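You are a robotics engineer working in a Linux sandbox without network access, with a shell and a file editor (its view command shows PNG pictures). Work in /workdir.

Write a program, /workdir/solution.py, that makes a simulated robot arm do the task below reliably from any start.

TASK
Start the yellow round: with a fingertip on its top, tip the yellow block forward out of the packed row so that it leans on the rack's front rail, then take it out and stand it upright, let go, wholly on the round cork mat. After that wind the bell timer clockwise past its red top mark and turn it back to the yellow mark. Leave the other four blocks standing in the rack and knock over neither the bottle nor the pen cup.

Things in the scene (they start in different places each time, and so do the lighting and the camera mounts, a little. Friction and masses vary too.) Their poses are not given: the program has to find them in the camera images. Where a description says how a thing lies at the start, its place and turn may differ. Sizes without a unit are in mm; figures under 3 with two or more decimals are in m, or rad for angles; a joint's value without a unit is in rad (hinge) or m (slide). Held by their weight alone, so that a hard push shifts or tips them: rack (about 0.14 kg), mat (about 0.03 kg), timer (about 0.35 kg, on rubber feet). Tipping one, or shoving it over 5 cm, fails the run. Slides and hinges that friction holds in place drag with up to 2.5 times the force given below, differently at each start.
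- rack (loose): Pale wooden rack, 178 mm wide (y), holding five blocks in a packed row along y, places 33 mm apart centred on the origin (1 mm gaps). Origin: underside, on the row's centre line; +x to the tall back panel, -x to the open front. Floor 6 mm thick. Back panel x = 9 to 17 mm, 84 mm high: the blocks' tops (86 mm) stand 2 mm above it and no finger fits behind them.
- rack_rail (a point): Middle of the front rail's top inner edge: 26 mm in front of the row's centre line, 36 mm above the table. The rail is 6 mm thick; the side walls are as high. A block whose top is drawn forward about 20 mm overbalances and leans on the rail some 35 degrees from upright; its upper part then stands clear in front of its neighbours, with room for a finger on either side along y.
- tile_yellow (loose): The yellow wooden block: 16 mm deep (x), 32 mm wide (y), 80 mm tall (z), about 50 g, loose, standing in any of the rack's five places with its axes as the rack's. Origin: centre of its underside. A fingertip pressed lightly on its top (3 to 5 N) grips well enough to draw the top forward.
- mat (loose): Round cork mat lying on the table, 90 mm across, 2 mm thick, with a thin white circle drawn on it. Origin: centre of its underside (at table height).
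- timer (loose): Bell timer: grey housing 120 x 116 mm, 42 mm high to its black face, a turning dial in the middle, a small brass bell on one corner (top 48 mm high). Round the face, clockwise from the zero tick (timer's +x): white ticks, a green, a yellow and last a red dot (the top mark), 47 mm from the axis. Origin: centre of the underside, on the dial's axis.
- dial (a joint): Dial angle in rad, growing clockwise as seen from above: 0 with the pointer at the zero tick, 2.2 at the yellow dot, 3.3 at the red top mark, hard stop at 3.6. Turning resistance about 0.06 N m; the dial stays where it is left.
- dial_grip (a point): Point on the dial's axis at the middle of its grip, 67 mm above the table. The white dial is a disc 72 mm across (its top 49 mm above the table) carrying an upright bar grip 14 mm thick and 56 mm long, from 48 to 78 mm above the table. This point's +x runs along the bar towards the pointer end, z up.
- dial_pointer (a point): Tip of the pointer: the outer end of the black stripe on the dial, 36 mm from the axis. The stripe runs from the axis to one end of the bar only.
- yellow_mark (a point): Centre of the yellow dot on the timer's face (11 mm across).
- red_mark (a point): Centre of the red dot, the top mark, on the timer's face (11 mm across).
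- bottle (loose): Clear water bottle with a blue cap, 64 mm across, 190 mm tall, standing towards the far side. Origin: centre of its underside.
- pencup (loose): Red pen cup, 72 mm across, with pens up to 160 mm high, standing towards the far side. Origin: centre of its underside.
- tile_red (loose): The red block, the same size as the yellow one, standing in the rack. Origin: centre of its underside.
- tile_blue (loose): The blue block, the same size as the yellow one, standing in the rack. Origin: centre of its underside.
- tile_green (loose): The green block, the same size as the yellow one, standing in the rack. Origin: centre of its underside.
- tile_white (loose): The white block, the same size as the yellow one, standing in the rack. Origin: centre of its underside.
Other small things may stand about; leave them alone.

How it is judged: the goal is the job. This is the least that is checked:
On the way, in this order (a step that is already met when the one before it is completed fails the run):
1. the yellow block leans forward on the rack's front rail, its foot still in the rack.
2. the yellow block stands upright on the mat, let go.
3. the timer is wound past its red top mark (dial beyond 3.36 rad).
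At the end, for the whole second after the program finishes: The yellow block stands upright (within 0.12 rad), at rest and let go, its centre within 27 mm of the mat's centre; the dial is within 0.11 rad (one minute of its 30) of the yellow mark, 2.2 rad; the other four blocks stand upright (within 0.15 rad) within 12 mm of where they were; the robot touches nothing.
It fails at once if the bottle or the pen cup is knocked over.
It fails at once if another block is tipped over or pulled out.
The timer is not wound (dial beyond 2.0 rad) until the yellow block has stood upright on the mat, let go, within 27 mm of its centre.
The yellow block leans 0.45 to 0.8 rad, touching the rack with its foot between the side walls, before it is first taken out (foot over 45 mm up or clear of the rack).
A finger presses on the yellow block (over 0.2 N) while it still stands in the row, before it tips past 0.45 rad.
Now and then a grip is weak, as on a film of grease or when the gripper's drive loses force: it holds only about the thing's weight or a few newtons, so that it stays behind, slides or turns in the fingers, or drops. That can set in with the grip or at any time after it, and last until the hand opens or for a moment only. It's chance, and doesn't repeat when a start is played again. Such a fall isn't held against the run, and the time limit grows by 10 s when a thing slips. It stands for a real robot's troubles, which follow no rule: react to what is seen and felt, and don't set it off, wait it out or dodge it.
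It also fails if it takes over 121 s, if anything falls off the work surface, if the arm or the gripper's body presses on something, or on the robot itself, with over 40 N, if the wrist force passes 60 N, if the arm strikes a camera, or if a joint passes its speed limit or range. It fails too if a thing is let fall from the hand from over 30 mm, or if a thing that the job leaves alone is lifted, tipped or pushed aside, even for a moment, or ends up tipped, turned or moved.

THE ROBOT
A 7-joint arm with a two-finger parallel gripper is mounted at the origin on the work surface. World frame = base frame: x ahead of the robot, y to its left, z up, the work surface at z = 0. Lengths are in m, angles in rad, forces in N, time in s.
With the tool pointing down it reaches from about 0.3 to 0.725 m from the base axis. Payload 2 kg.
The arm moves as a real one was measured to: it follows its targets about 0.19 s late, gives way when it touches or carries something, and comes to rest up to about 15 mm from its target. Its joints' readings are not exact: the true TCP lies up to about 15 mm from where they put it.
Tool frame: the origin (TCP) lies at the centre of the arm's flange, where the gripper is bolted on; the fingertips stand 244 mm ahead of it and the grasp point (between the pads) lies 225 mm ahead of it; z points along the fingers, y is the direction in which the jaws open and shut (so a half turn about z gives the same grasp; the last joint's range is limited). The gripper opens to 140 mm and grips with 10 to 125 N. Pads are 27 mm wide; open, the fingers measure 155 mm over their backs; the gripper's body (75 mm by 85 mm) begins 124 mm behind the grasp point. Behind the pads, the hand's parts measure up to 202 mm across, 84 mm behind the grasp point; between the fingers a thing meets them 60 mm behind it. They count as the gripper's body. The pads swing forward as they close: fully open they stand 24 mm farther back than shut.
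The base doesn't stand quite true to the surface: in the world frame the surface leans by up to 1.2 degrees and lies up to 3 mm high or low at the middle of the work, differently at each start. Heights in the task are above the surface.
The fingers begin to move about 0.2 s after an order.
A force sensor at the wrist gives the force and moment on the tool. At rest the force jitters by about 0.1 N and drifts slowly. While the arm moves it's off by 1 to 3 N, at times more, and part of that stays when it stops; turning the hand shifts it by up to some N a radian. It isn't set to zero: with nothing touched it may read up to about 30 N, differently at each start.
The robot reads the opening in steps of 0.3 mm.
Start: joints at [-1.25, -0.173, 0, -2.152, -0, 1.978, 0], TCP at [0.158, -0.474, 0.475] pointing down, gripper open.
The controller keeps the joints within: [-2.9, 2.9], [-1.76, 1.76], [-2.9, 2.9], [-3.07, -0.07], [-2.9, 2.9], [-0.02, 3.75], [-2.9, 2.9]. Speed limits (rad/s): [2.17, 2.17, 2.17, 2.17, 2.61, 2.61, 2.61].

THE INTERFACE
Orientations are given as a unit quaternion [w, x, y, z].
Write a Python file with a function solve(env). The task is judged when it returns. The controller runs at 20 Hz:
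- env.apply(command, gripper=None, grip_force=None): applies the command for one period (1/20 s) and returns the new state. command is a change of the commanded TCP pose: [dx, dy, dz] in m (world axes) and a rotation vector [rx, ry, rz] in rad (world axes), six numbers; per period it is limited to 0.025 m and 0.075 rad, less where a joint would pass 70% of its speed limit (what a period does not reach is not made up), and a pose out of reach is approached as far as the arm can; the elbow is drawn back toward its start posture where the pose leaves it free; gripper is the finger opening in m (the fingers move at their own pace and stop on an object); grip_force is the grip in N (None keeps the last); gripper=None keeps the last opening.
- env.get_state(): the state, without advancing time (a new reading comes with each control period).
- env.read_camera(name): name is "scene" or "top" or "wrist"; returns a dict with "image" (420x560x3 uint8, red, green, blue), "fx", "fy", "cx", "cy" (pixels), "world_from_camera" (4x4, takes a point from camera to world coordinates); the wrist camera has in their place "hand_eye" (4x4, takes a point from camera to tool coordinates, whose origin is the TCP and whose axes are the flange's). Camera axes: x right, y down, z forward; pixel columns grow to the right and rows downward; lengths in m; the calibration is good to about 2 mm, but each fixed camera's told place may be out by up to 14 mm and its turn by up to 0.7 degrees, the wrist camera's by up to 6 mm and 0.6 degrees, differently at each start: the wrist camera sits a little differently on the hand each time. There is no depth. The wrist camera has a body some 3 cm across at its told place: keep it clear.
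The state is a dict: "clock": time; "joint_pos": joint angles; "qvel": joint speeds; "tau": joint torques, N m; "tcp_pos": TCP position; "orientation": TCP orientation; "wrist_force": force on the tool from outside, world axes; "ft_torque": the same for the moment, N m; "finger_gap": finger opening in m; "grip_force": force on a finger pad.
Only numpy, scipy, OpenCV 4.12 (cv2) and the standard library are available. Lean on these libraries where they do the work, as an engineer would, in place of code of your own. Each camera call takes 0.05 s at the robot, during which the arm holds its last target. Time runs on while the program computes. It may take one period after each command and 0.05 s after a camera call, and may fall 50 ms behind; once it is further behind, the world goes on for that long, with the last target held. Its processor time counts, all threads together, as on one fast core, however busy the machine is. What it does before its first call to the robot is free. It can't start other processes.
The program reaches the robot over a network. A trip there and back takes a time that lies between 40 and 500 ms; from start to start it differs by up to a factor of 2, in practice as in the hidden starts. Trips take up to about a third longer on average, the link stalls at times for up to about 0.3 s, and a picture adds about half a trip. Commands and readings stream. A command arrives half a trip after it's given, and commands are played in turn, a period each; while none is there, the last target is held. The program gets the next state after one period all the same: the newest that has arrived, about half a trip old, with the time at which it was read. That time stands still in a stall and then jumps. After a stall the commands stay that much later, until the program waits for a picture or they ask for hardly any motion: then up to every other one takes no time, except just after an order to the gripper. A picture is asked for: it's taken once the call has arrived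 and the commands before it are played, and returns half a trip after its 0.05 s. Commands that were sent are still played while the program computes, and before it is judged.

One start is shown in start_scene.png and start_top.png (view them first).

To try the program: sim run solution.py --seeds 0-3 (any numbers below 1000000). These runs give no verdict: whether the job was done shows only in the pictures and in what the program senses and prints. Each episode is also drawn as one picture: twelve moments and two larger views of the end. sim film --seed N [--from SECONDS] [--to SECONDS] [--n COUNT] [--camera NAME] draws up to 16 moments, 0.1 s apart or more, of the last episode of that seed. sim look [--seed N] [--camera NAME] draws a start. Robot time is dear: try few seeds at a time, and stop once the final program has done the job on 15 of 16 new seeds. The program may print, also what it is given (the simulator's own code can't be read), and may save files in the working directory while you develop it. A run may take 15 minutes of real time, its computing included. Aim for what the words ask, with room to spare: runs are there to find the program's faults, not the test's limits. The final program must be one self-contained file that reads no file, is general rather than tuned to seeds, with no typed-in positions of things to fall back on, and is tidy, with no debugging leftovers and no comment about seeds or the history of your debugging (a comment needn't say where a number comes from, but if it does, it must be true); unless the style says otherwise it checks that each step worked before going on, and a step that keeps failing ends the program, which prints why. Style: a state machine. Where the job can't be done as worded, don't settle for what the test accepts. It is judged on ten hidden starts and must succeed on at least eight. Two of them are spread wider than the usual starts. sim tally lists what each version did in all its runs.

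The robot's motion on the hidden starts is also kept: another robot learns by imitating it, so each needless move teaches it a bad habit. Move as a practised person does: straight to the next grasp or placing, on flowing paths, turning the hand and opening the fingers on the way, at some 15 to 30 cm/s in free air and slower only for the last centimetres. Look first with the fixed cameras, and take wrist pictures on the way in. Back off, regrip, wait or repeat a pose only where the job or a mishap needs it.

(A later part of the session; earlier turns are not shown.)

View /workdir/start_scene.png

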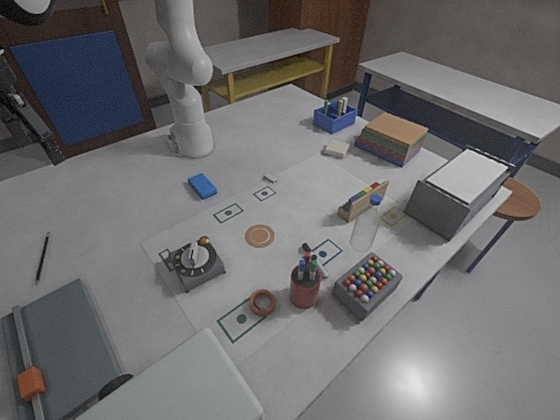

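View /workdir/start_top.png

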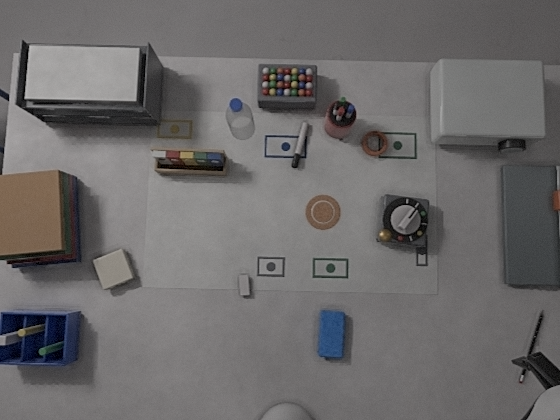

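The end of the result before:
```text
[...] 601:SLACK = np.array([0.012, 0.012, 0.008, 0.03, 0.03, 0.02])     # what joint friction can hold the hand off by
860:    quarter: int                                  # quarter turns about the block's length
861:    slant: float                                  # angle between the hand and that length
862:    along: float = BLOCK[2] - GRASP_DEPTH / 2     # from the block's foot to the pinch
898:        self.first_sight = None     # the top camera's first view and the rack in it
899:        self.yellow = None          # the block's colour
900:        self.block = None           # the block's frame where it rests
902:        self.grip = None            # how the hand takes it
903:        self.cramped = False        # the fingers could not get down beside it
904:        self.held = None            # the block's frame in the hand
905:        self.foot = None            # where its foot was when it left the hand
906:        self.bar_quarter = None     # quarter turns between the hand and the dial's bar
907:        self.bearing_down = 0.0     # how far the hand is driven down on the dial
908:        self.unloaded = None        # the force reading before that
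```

```bash
cd /workdir && sim run solution.py --seeds 100-103 | tee log_F1.txt | grep -v "s  [a-z_]*$"; sim tally | tail -2
```

```text
seed 100: ran (34.32 s, 0.53 s of it while the program computed)
  peaks (forces smoothed over 0.04 s; joint_speed as a share of its limit): {'wrist_N': 13.83, 'joint_speed': 0.55}
  printed:
     10.3 s  the block leans 0.58 rad
     19.5 s  the block stands 4 mm from the mat's centre
     21.9 s  the dial reads 0.04 rad
     28.5 s  the dial reads 3.52 rad
     30.7 s  the dial reads 2.21 rad
     32.6 s  the dial reads 2.19 rad
    done: the block stands on the mat and the timer is set
seed 101: ran (37.02 s, 0.45 s of it while the program computed)
  peaks (forces smoothed over 0.04 s; joint_speed as a share of its limit): {'wrist_N': 14.06, 'joint_speed': 0.55}
  printed:
     10.8 s  the block leans 0.61 rad
     20.8 s  the block stands 6 mm from the mat's centre
     23.7 s  the dial reads 0.30 rad
     30.6 s  the dial reads 3.53 rad
     32.9 s  the dial reads 2.24 rad
     35.0 s  the dial reads 2.23 rad
    done: the block stands on the mat and the timer is set
seed 102: ran (33.39 s, 0.51 s of it while the program computed)
  peaks (forces smoothed over 0.04 s; joint_speed as a share of its limit): {'wrist_N': 13.73, 'joint_speed': 0.56}
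  printed:
     10.1 s  the block leans 0.64 rad
     18.8 s  the block stands 4 mm from the mat's centre
     21.1 s  the dial reads 0.11 rad
     27.7 s  the dial reads 3.47 rad
     29.8 s  the dial reads 2.23 rad
     31.7 s  the dial reads 2.23 rad
    done: the block stands on the mat and the timer is set
seed 103: ran (35.69 s, 0.64 s of it while the program computed)
  peaks (forces smoothed over 0.04 s; joint_speed as a share of its limit): {'wrist_N': 15.82, 'joint_speed': 0.54}
  printed:
     10.2 s  the block leans 0.61 rad
     19.4 s  the block stands 8 mm from the mat's centre
     21.9 s  the dial reads 0.39 rad
     28.1 s  the dial reads 3.34 rad
     29.1 s  the dial reads 3.47 rad
     31.1 s  the dial reads 2.28 rad
     32.1 s  the dial reads 2.20 rad
     34.0 s  the dial reads 2.20 rad
    done: the block stands on the mat and the timer is set
seed 100 drawn, picture: /workdir/pics/film_59_100.png
seed 101 drawn, picture: /workdir/pics/film_59_101.png
seed 102 drawn, picture: /workdir/pics/film_59_102.png
seed 103 drawn, picture: /workdir/pics/film_59_103.png
4 run
version 8, fault.py: 7 runs, on seeds 13-18; peak wrist force 17 N, highest fall 39 mm, largest shift of a thing to be left alone 5 mm
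version 9, solution.py as it stands: 4 runs, on seeds 100-103; peak wrist force 16 N, highest fall 0 mm, largest shift of a thing to be left alone 3 mm
```

```bash
cd /workdir && cat > ends.py <<'E'
import sys,glob,cv2,numpy as np
ims=[]
for s in sys.argv[1:]:
    f=sorted(glob.glob(f'pics/film_*_{s}.png'),key=lambda f:int(f.split('_')[1]))[-1];im=cv2.imread(f)
    last=cv2.resize(im[450+40:450+200,900+50:900+263],(600,450),interpolation=cv2.INTER_CUBIC)
    row=np.hstack([im[675:],last]).copy();cv2.putText(row,s,(120,30),0,1,(0,255,255),2);ims.append(row)
cv2.imwrite('m0.png',cv2.convertScaleAbs(np.vstack(ims),alpha=1.25))
E
python3 ends.py 100 101 102 103
```

View /workdir/m0.png

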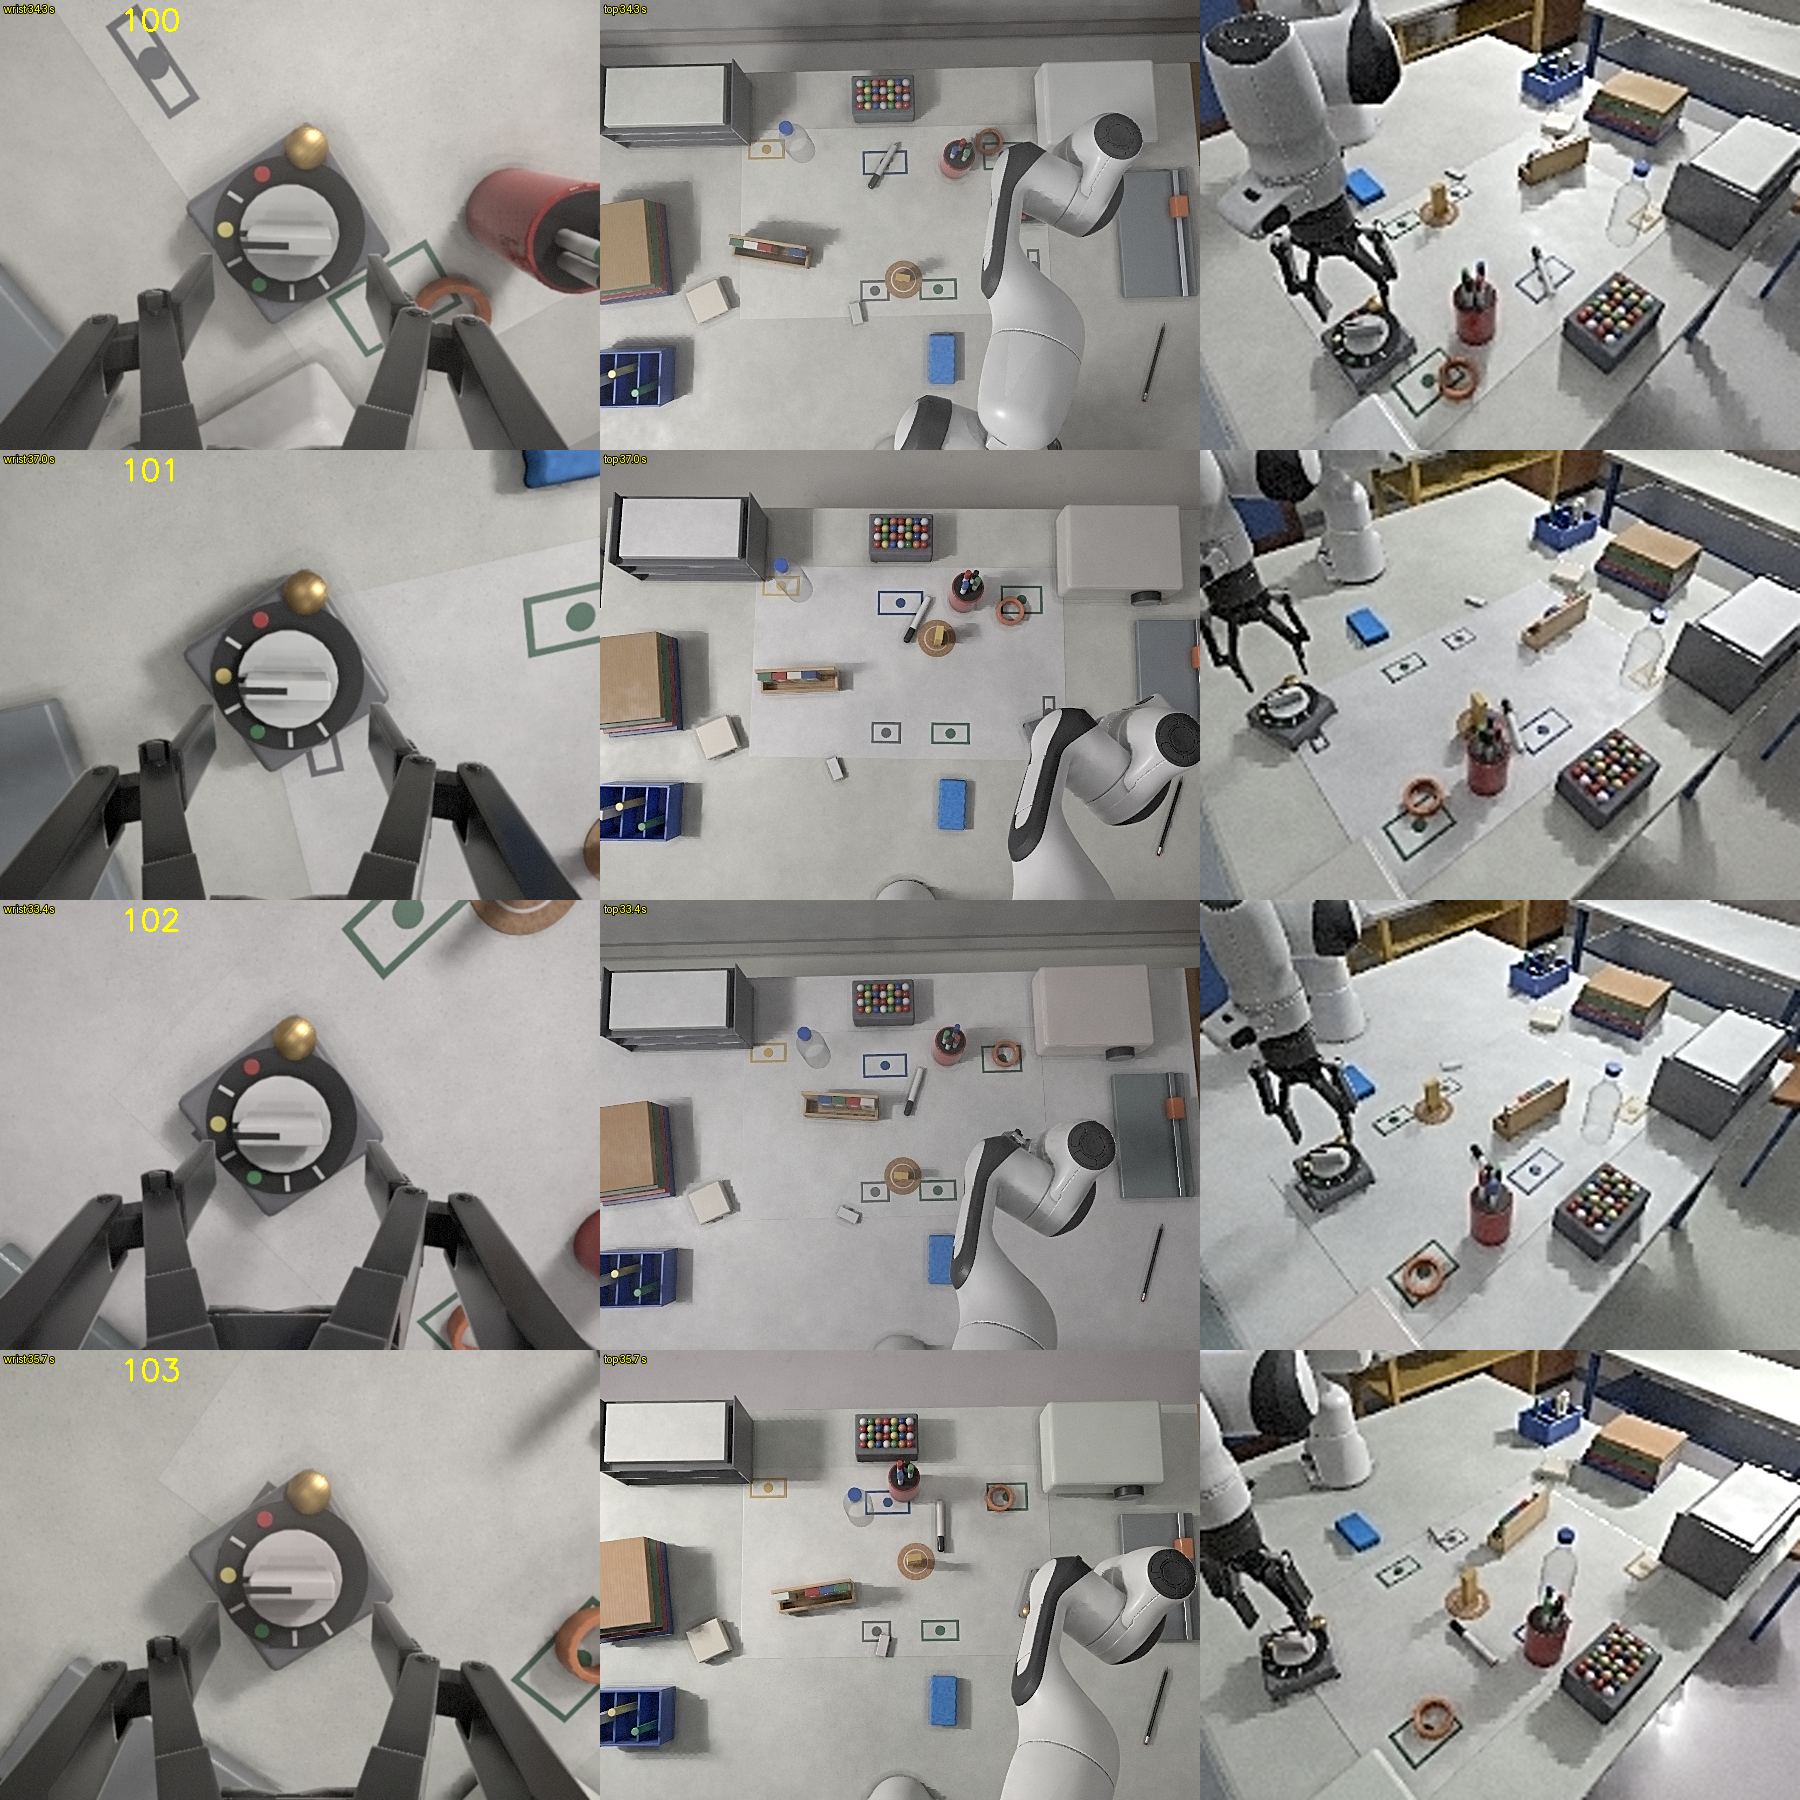

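```bash
cd /workdir && sim run solution.py --seeds 104-107 | tee log_F2.txt | grep -v "s  [a-z_]*$"; sim tally | tail -1; python3 ends.py 104 105 106 107
```

View /workdir/m0.png

```text
seed 104: ran (38.85 s, 0.44 s of it while the program computed)
  peaks (forces smoothed over 0.04 s; joint_speed as a share of its limit): {'wrist_N': 16.21, 'joint_speed': 0.41}
  printed:
     11.5 s  the block leans 0.63 rad
     22.5 s  the block stands 6 mm from the mat's centre
     25.0 s  the dial reads 0.56 rad
     32.5 s  the dial reads 3.50 rad
     34.8 s  the dial reads 2.21 rad
     36.9 s  the dial reads 2.20 rad
    done: the block stands on the mat and the timer is set
seed 105: ran (37.25 s, 0.61 s of it while the program computed)
  peaks (forces smoothed over 0.04 s; joint_speed as a share of its limit): {'wrist_N': 14.93, 'joint_speed': 0.48}
  printed:
     11.1 s  the block leans 0.63 rad
     20.3 s  the block stands 9 mm from the mat's centre
     22.4 s  the dial reads 0.52 rad
     29.8 s  the dial reads 3.51 rad
     32.1 s  the dial reads 2.25 rad
     33.2 s  the dial reads 2.19 rad
     35.3 s  the dial reads 2.18 rad
    done: the block stands on the mat and the timer is set
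seed 106: ran (34.62 s, 0.64 s of it while the program computed)
  peaks (forces smoothed over 0.04 s; joint_speed as a share of its limit): {'wrist_N': 14.56, 'joint_speed': 0.55}
  printed:
     10.2 s  the block leans 0.64 rad
     19.1 s  the block stands 6 mm from the mat's centre
     21.4 s  the dial reads 0.29 rad
     27.7 s  the dial reads 3.46 rad
     29.9 s  the dial reads 2.25 rad
     30.9 s  the dial reads 2.19 rad
     32.8 s  the dial reads 2.20 rad
    done: the block stands on the mat and the timer is set
seed 107: ran (34.28 s, 0.63 s of it while the program computed)
  peaks (forces smoothed over 0.04 s; joint_speed as a share of its limit): {'wrist_N': 13.35, 'joint_speed': 0.51}
  printed:
     10.4 s  the block leans 0.62 rad
     18.9 s  the block stands 8 mm from the mat's centre
     21.1 s  the dial reads 0.06 rad
     28.5 s  the dial reads 3.51 rad
     30.6 s  the dial reads 2.21 rad
     32.5 s  the dial reads 2.20 rad
    done: the block stands on the mat and the timer is set
seed 104 drawn, picture: /workdir/pics/film_63_104.png
seed 105 drawn, picture: /workdir/pics/film_63_105.png
seed 106 drawn, picture: /workdir/pics/film_63_106.png
seed 107 drawn, picture: /workdir/pics/film_63_107.png
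4 run
version 9, solution.py as it stands: 8 runs, on seeds 100-107; peak wrist force 16 N, highest fall 0 mm, largest shift of a thing to be left alone 3 mm
```

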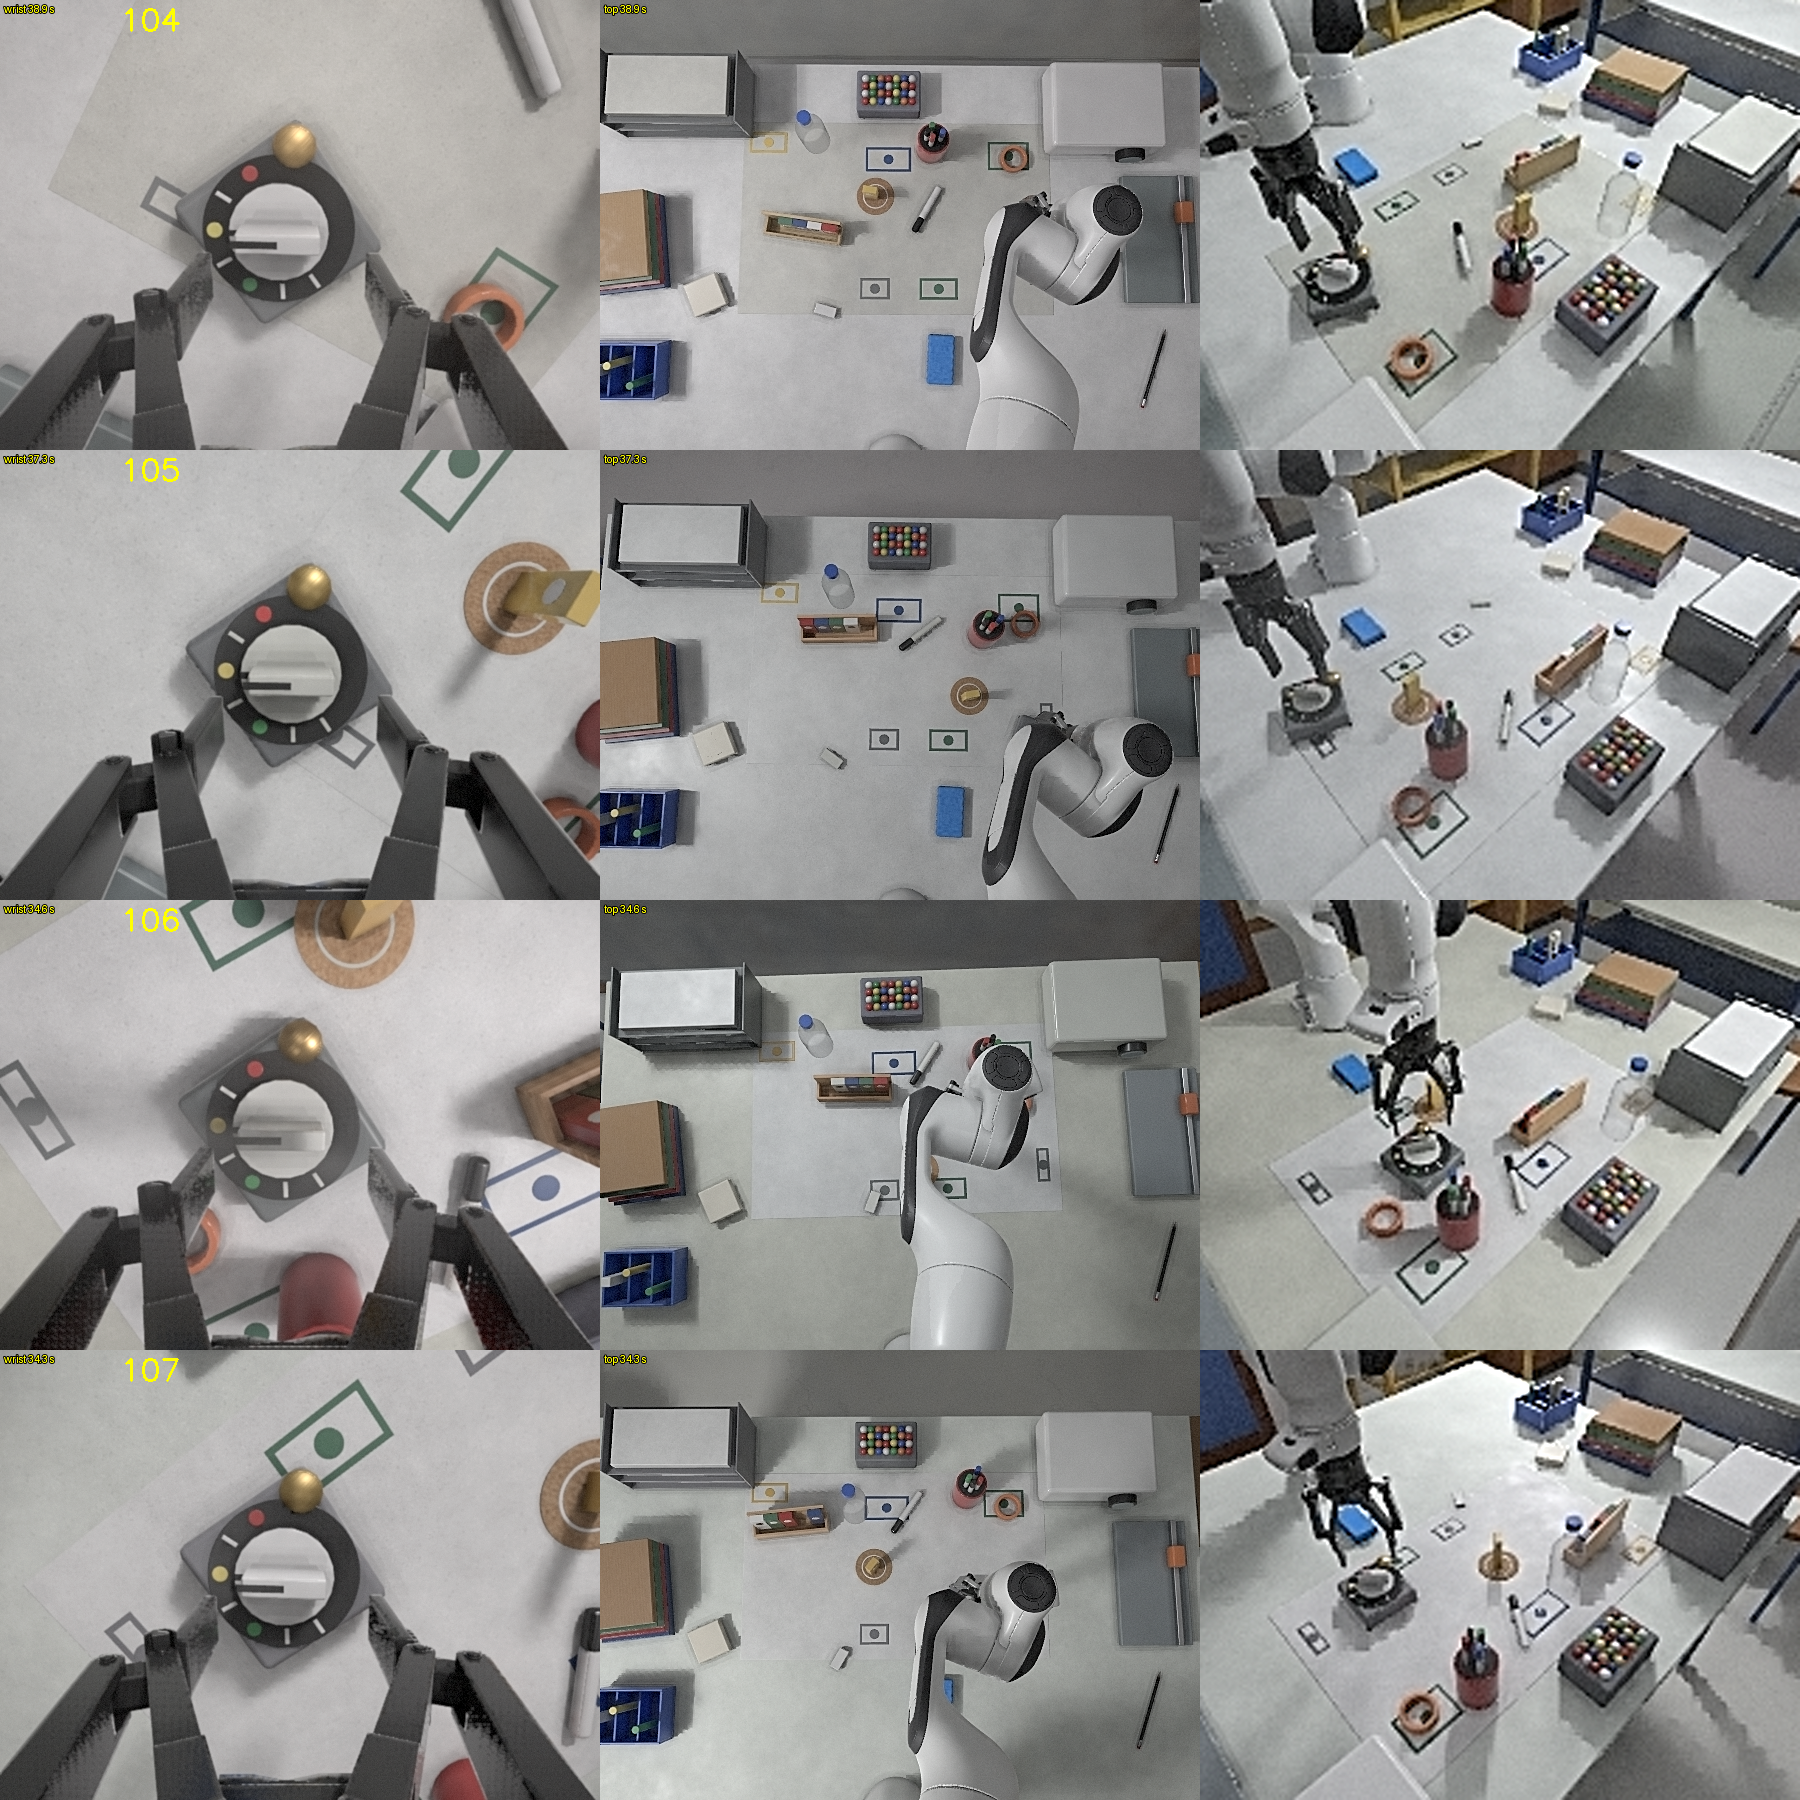

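```bash
cd /workdir && sim run solution.py --seeds 108-111 | tee log_F3.txt | grep -v "s  [a-z_]*$"; sim tally | tail -1; python3 ends.py 108 109 110 111
```

View /workdir/m0.png

```text
seed 108: ran (35.93 s, 0.53 s of it while the program computed)
  peaks (forces smoothed over 0.04 s; joint_speed as a share of its limit): {'wrist_N': 15.21, 'joint_speed': 0.56}
  printed:
     11.0 s  the block leans 0.64 rad
     21.0 s  the block stands 8 mm from the mat's centre
     23.1 s  the dial reads 0.16 rad
     29.9 s  the dial reads 3.46 rad
     32.1 s  the dial reads 2.24 rad
     34.1 s  the dial reads 2.24 rad
    done: the block stands on the mat and the timer is set
seed 109: ran (37.94 s, 0.48 s of it while the program computed)
  peaks (forces smoothed over 0.04 s; joint_speed as a share of its limit): {'wrist_N': 13.0, 'joint_speed': 0.55}
  printed:
     11.2 s  the block leans 0.65 rad
     21.1 s  the block stands 13 mm from the mat's centre
     23.8 s  the dial reads 0.30 rad
     31.5 s  the dial reads 3.54 rad
     33.9 s  the dial reads 2.20 rad
     36.0 s  the dial reads 2.20 rad
    done: the block stands on the mat and the timer is set
seed 110: ran (37.0 s, 0.61 s of it while the program computed)
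  peaks (forces smoothed over 0.04 s; joint_speed as a share of its limit): {'wrist_N': 13.32, 'joint_speed': 0.55}
  printed:
     11.1 s  the block leans 0.62 rad
     21.6 s  the block stands 16 mm from the mat's centre
     23.9 s  the dial reads 0.27 rad
     30.7 s  the dial reads 3.49 rad
     33.0 s  the dial reads 2.24 rad
     35.1 s  the dial reads 2.23 rad
    done: the block stands on the mat and the timer is set
seed 111: ran (34.58 s, 0.4 s of it while the program computed)
  peaks (forces smoothed over 0.04 s; joint_speed as a share of its limit): {'wrist_N': 15.91, 'joint_speed': 0.55}
  printed:
     10.6 s  the block leans 0.61 rad
     19.9 s  the block stands 11 mm from the mat's centre
     22.2 s  the dial reads 0.17 rad
     28.6 s  the dial reads 3.52 rad
     30.8 s  the dial reads 2.22 rad
     32.8 s  the dial reads 2.20 rad
    done: the block stands on the mat and the timer is set
seed 108 drawn, picture: /workdir/pics/film_67_108.png
seed 109 drawn, picture: /workdir/pics/film_67_109.png
seed 110 drawn, picture: /workdir/pics/film_67_110.png
seed 111 drawn, picture: /workdir/pics/film_67_111.png
4 run
version 9, solution.py as it stands: 12 runs, on seeds 100-111; peak wrist force 16 N, highest fall 0 mm, largest shift of a thing to be left alone 6 mm
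```

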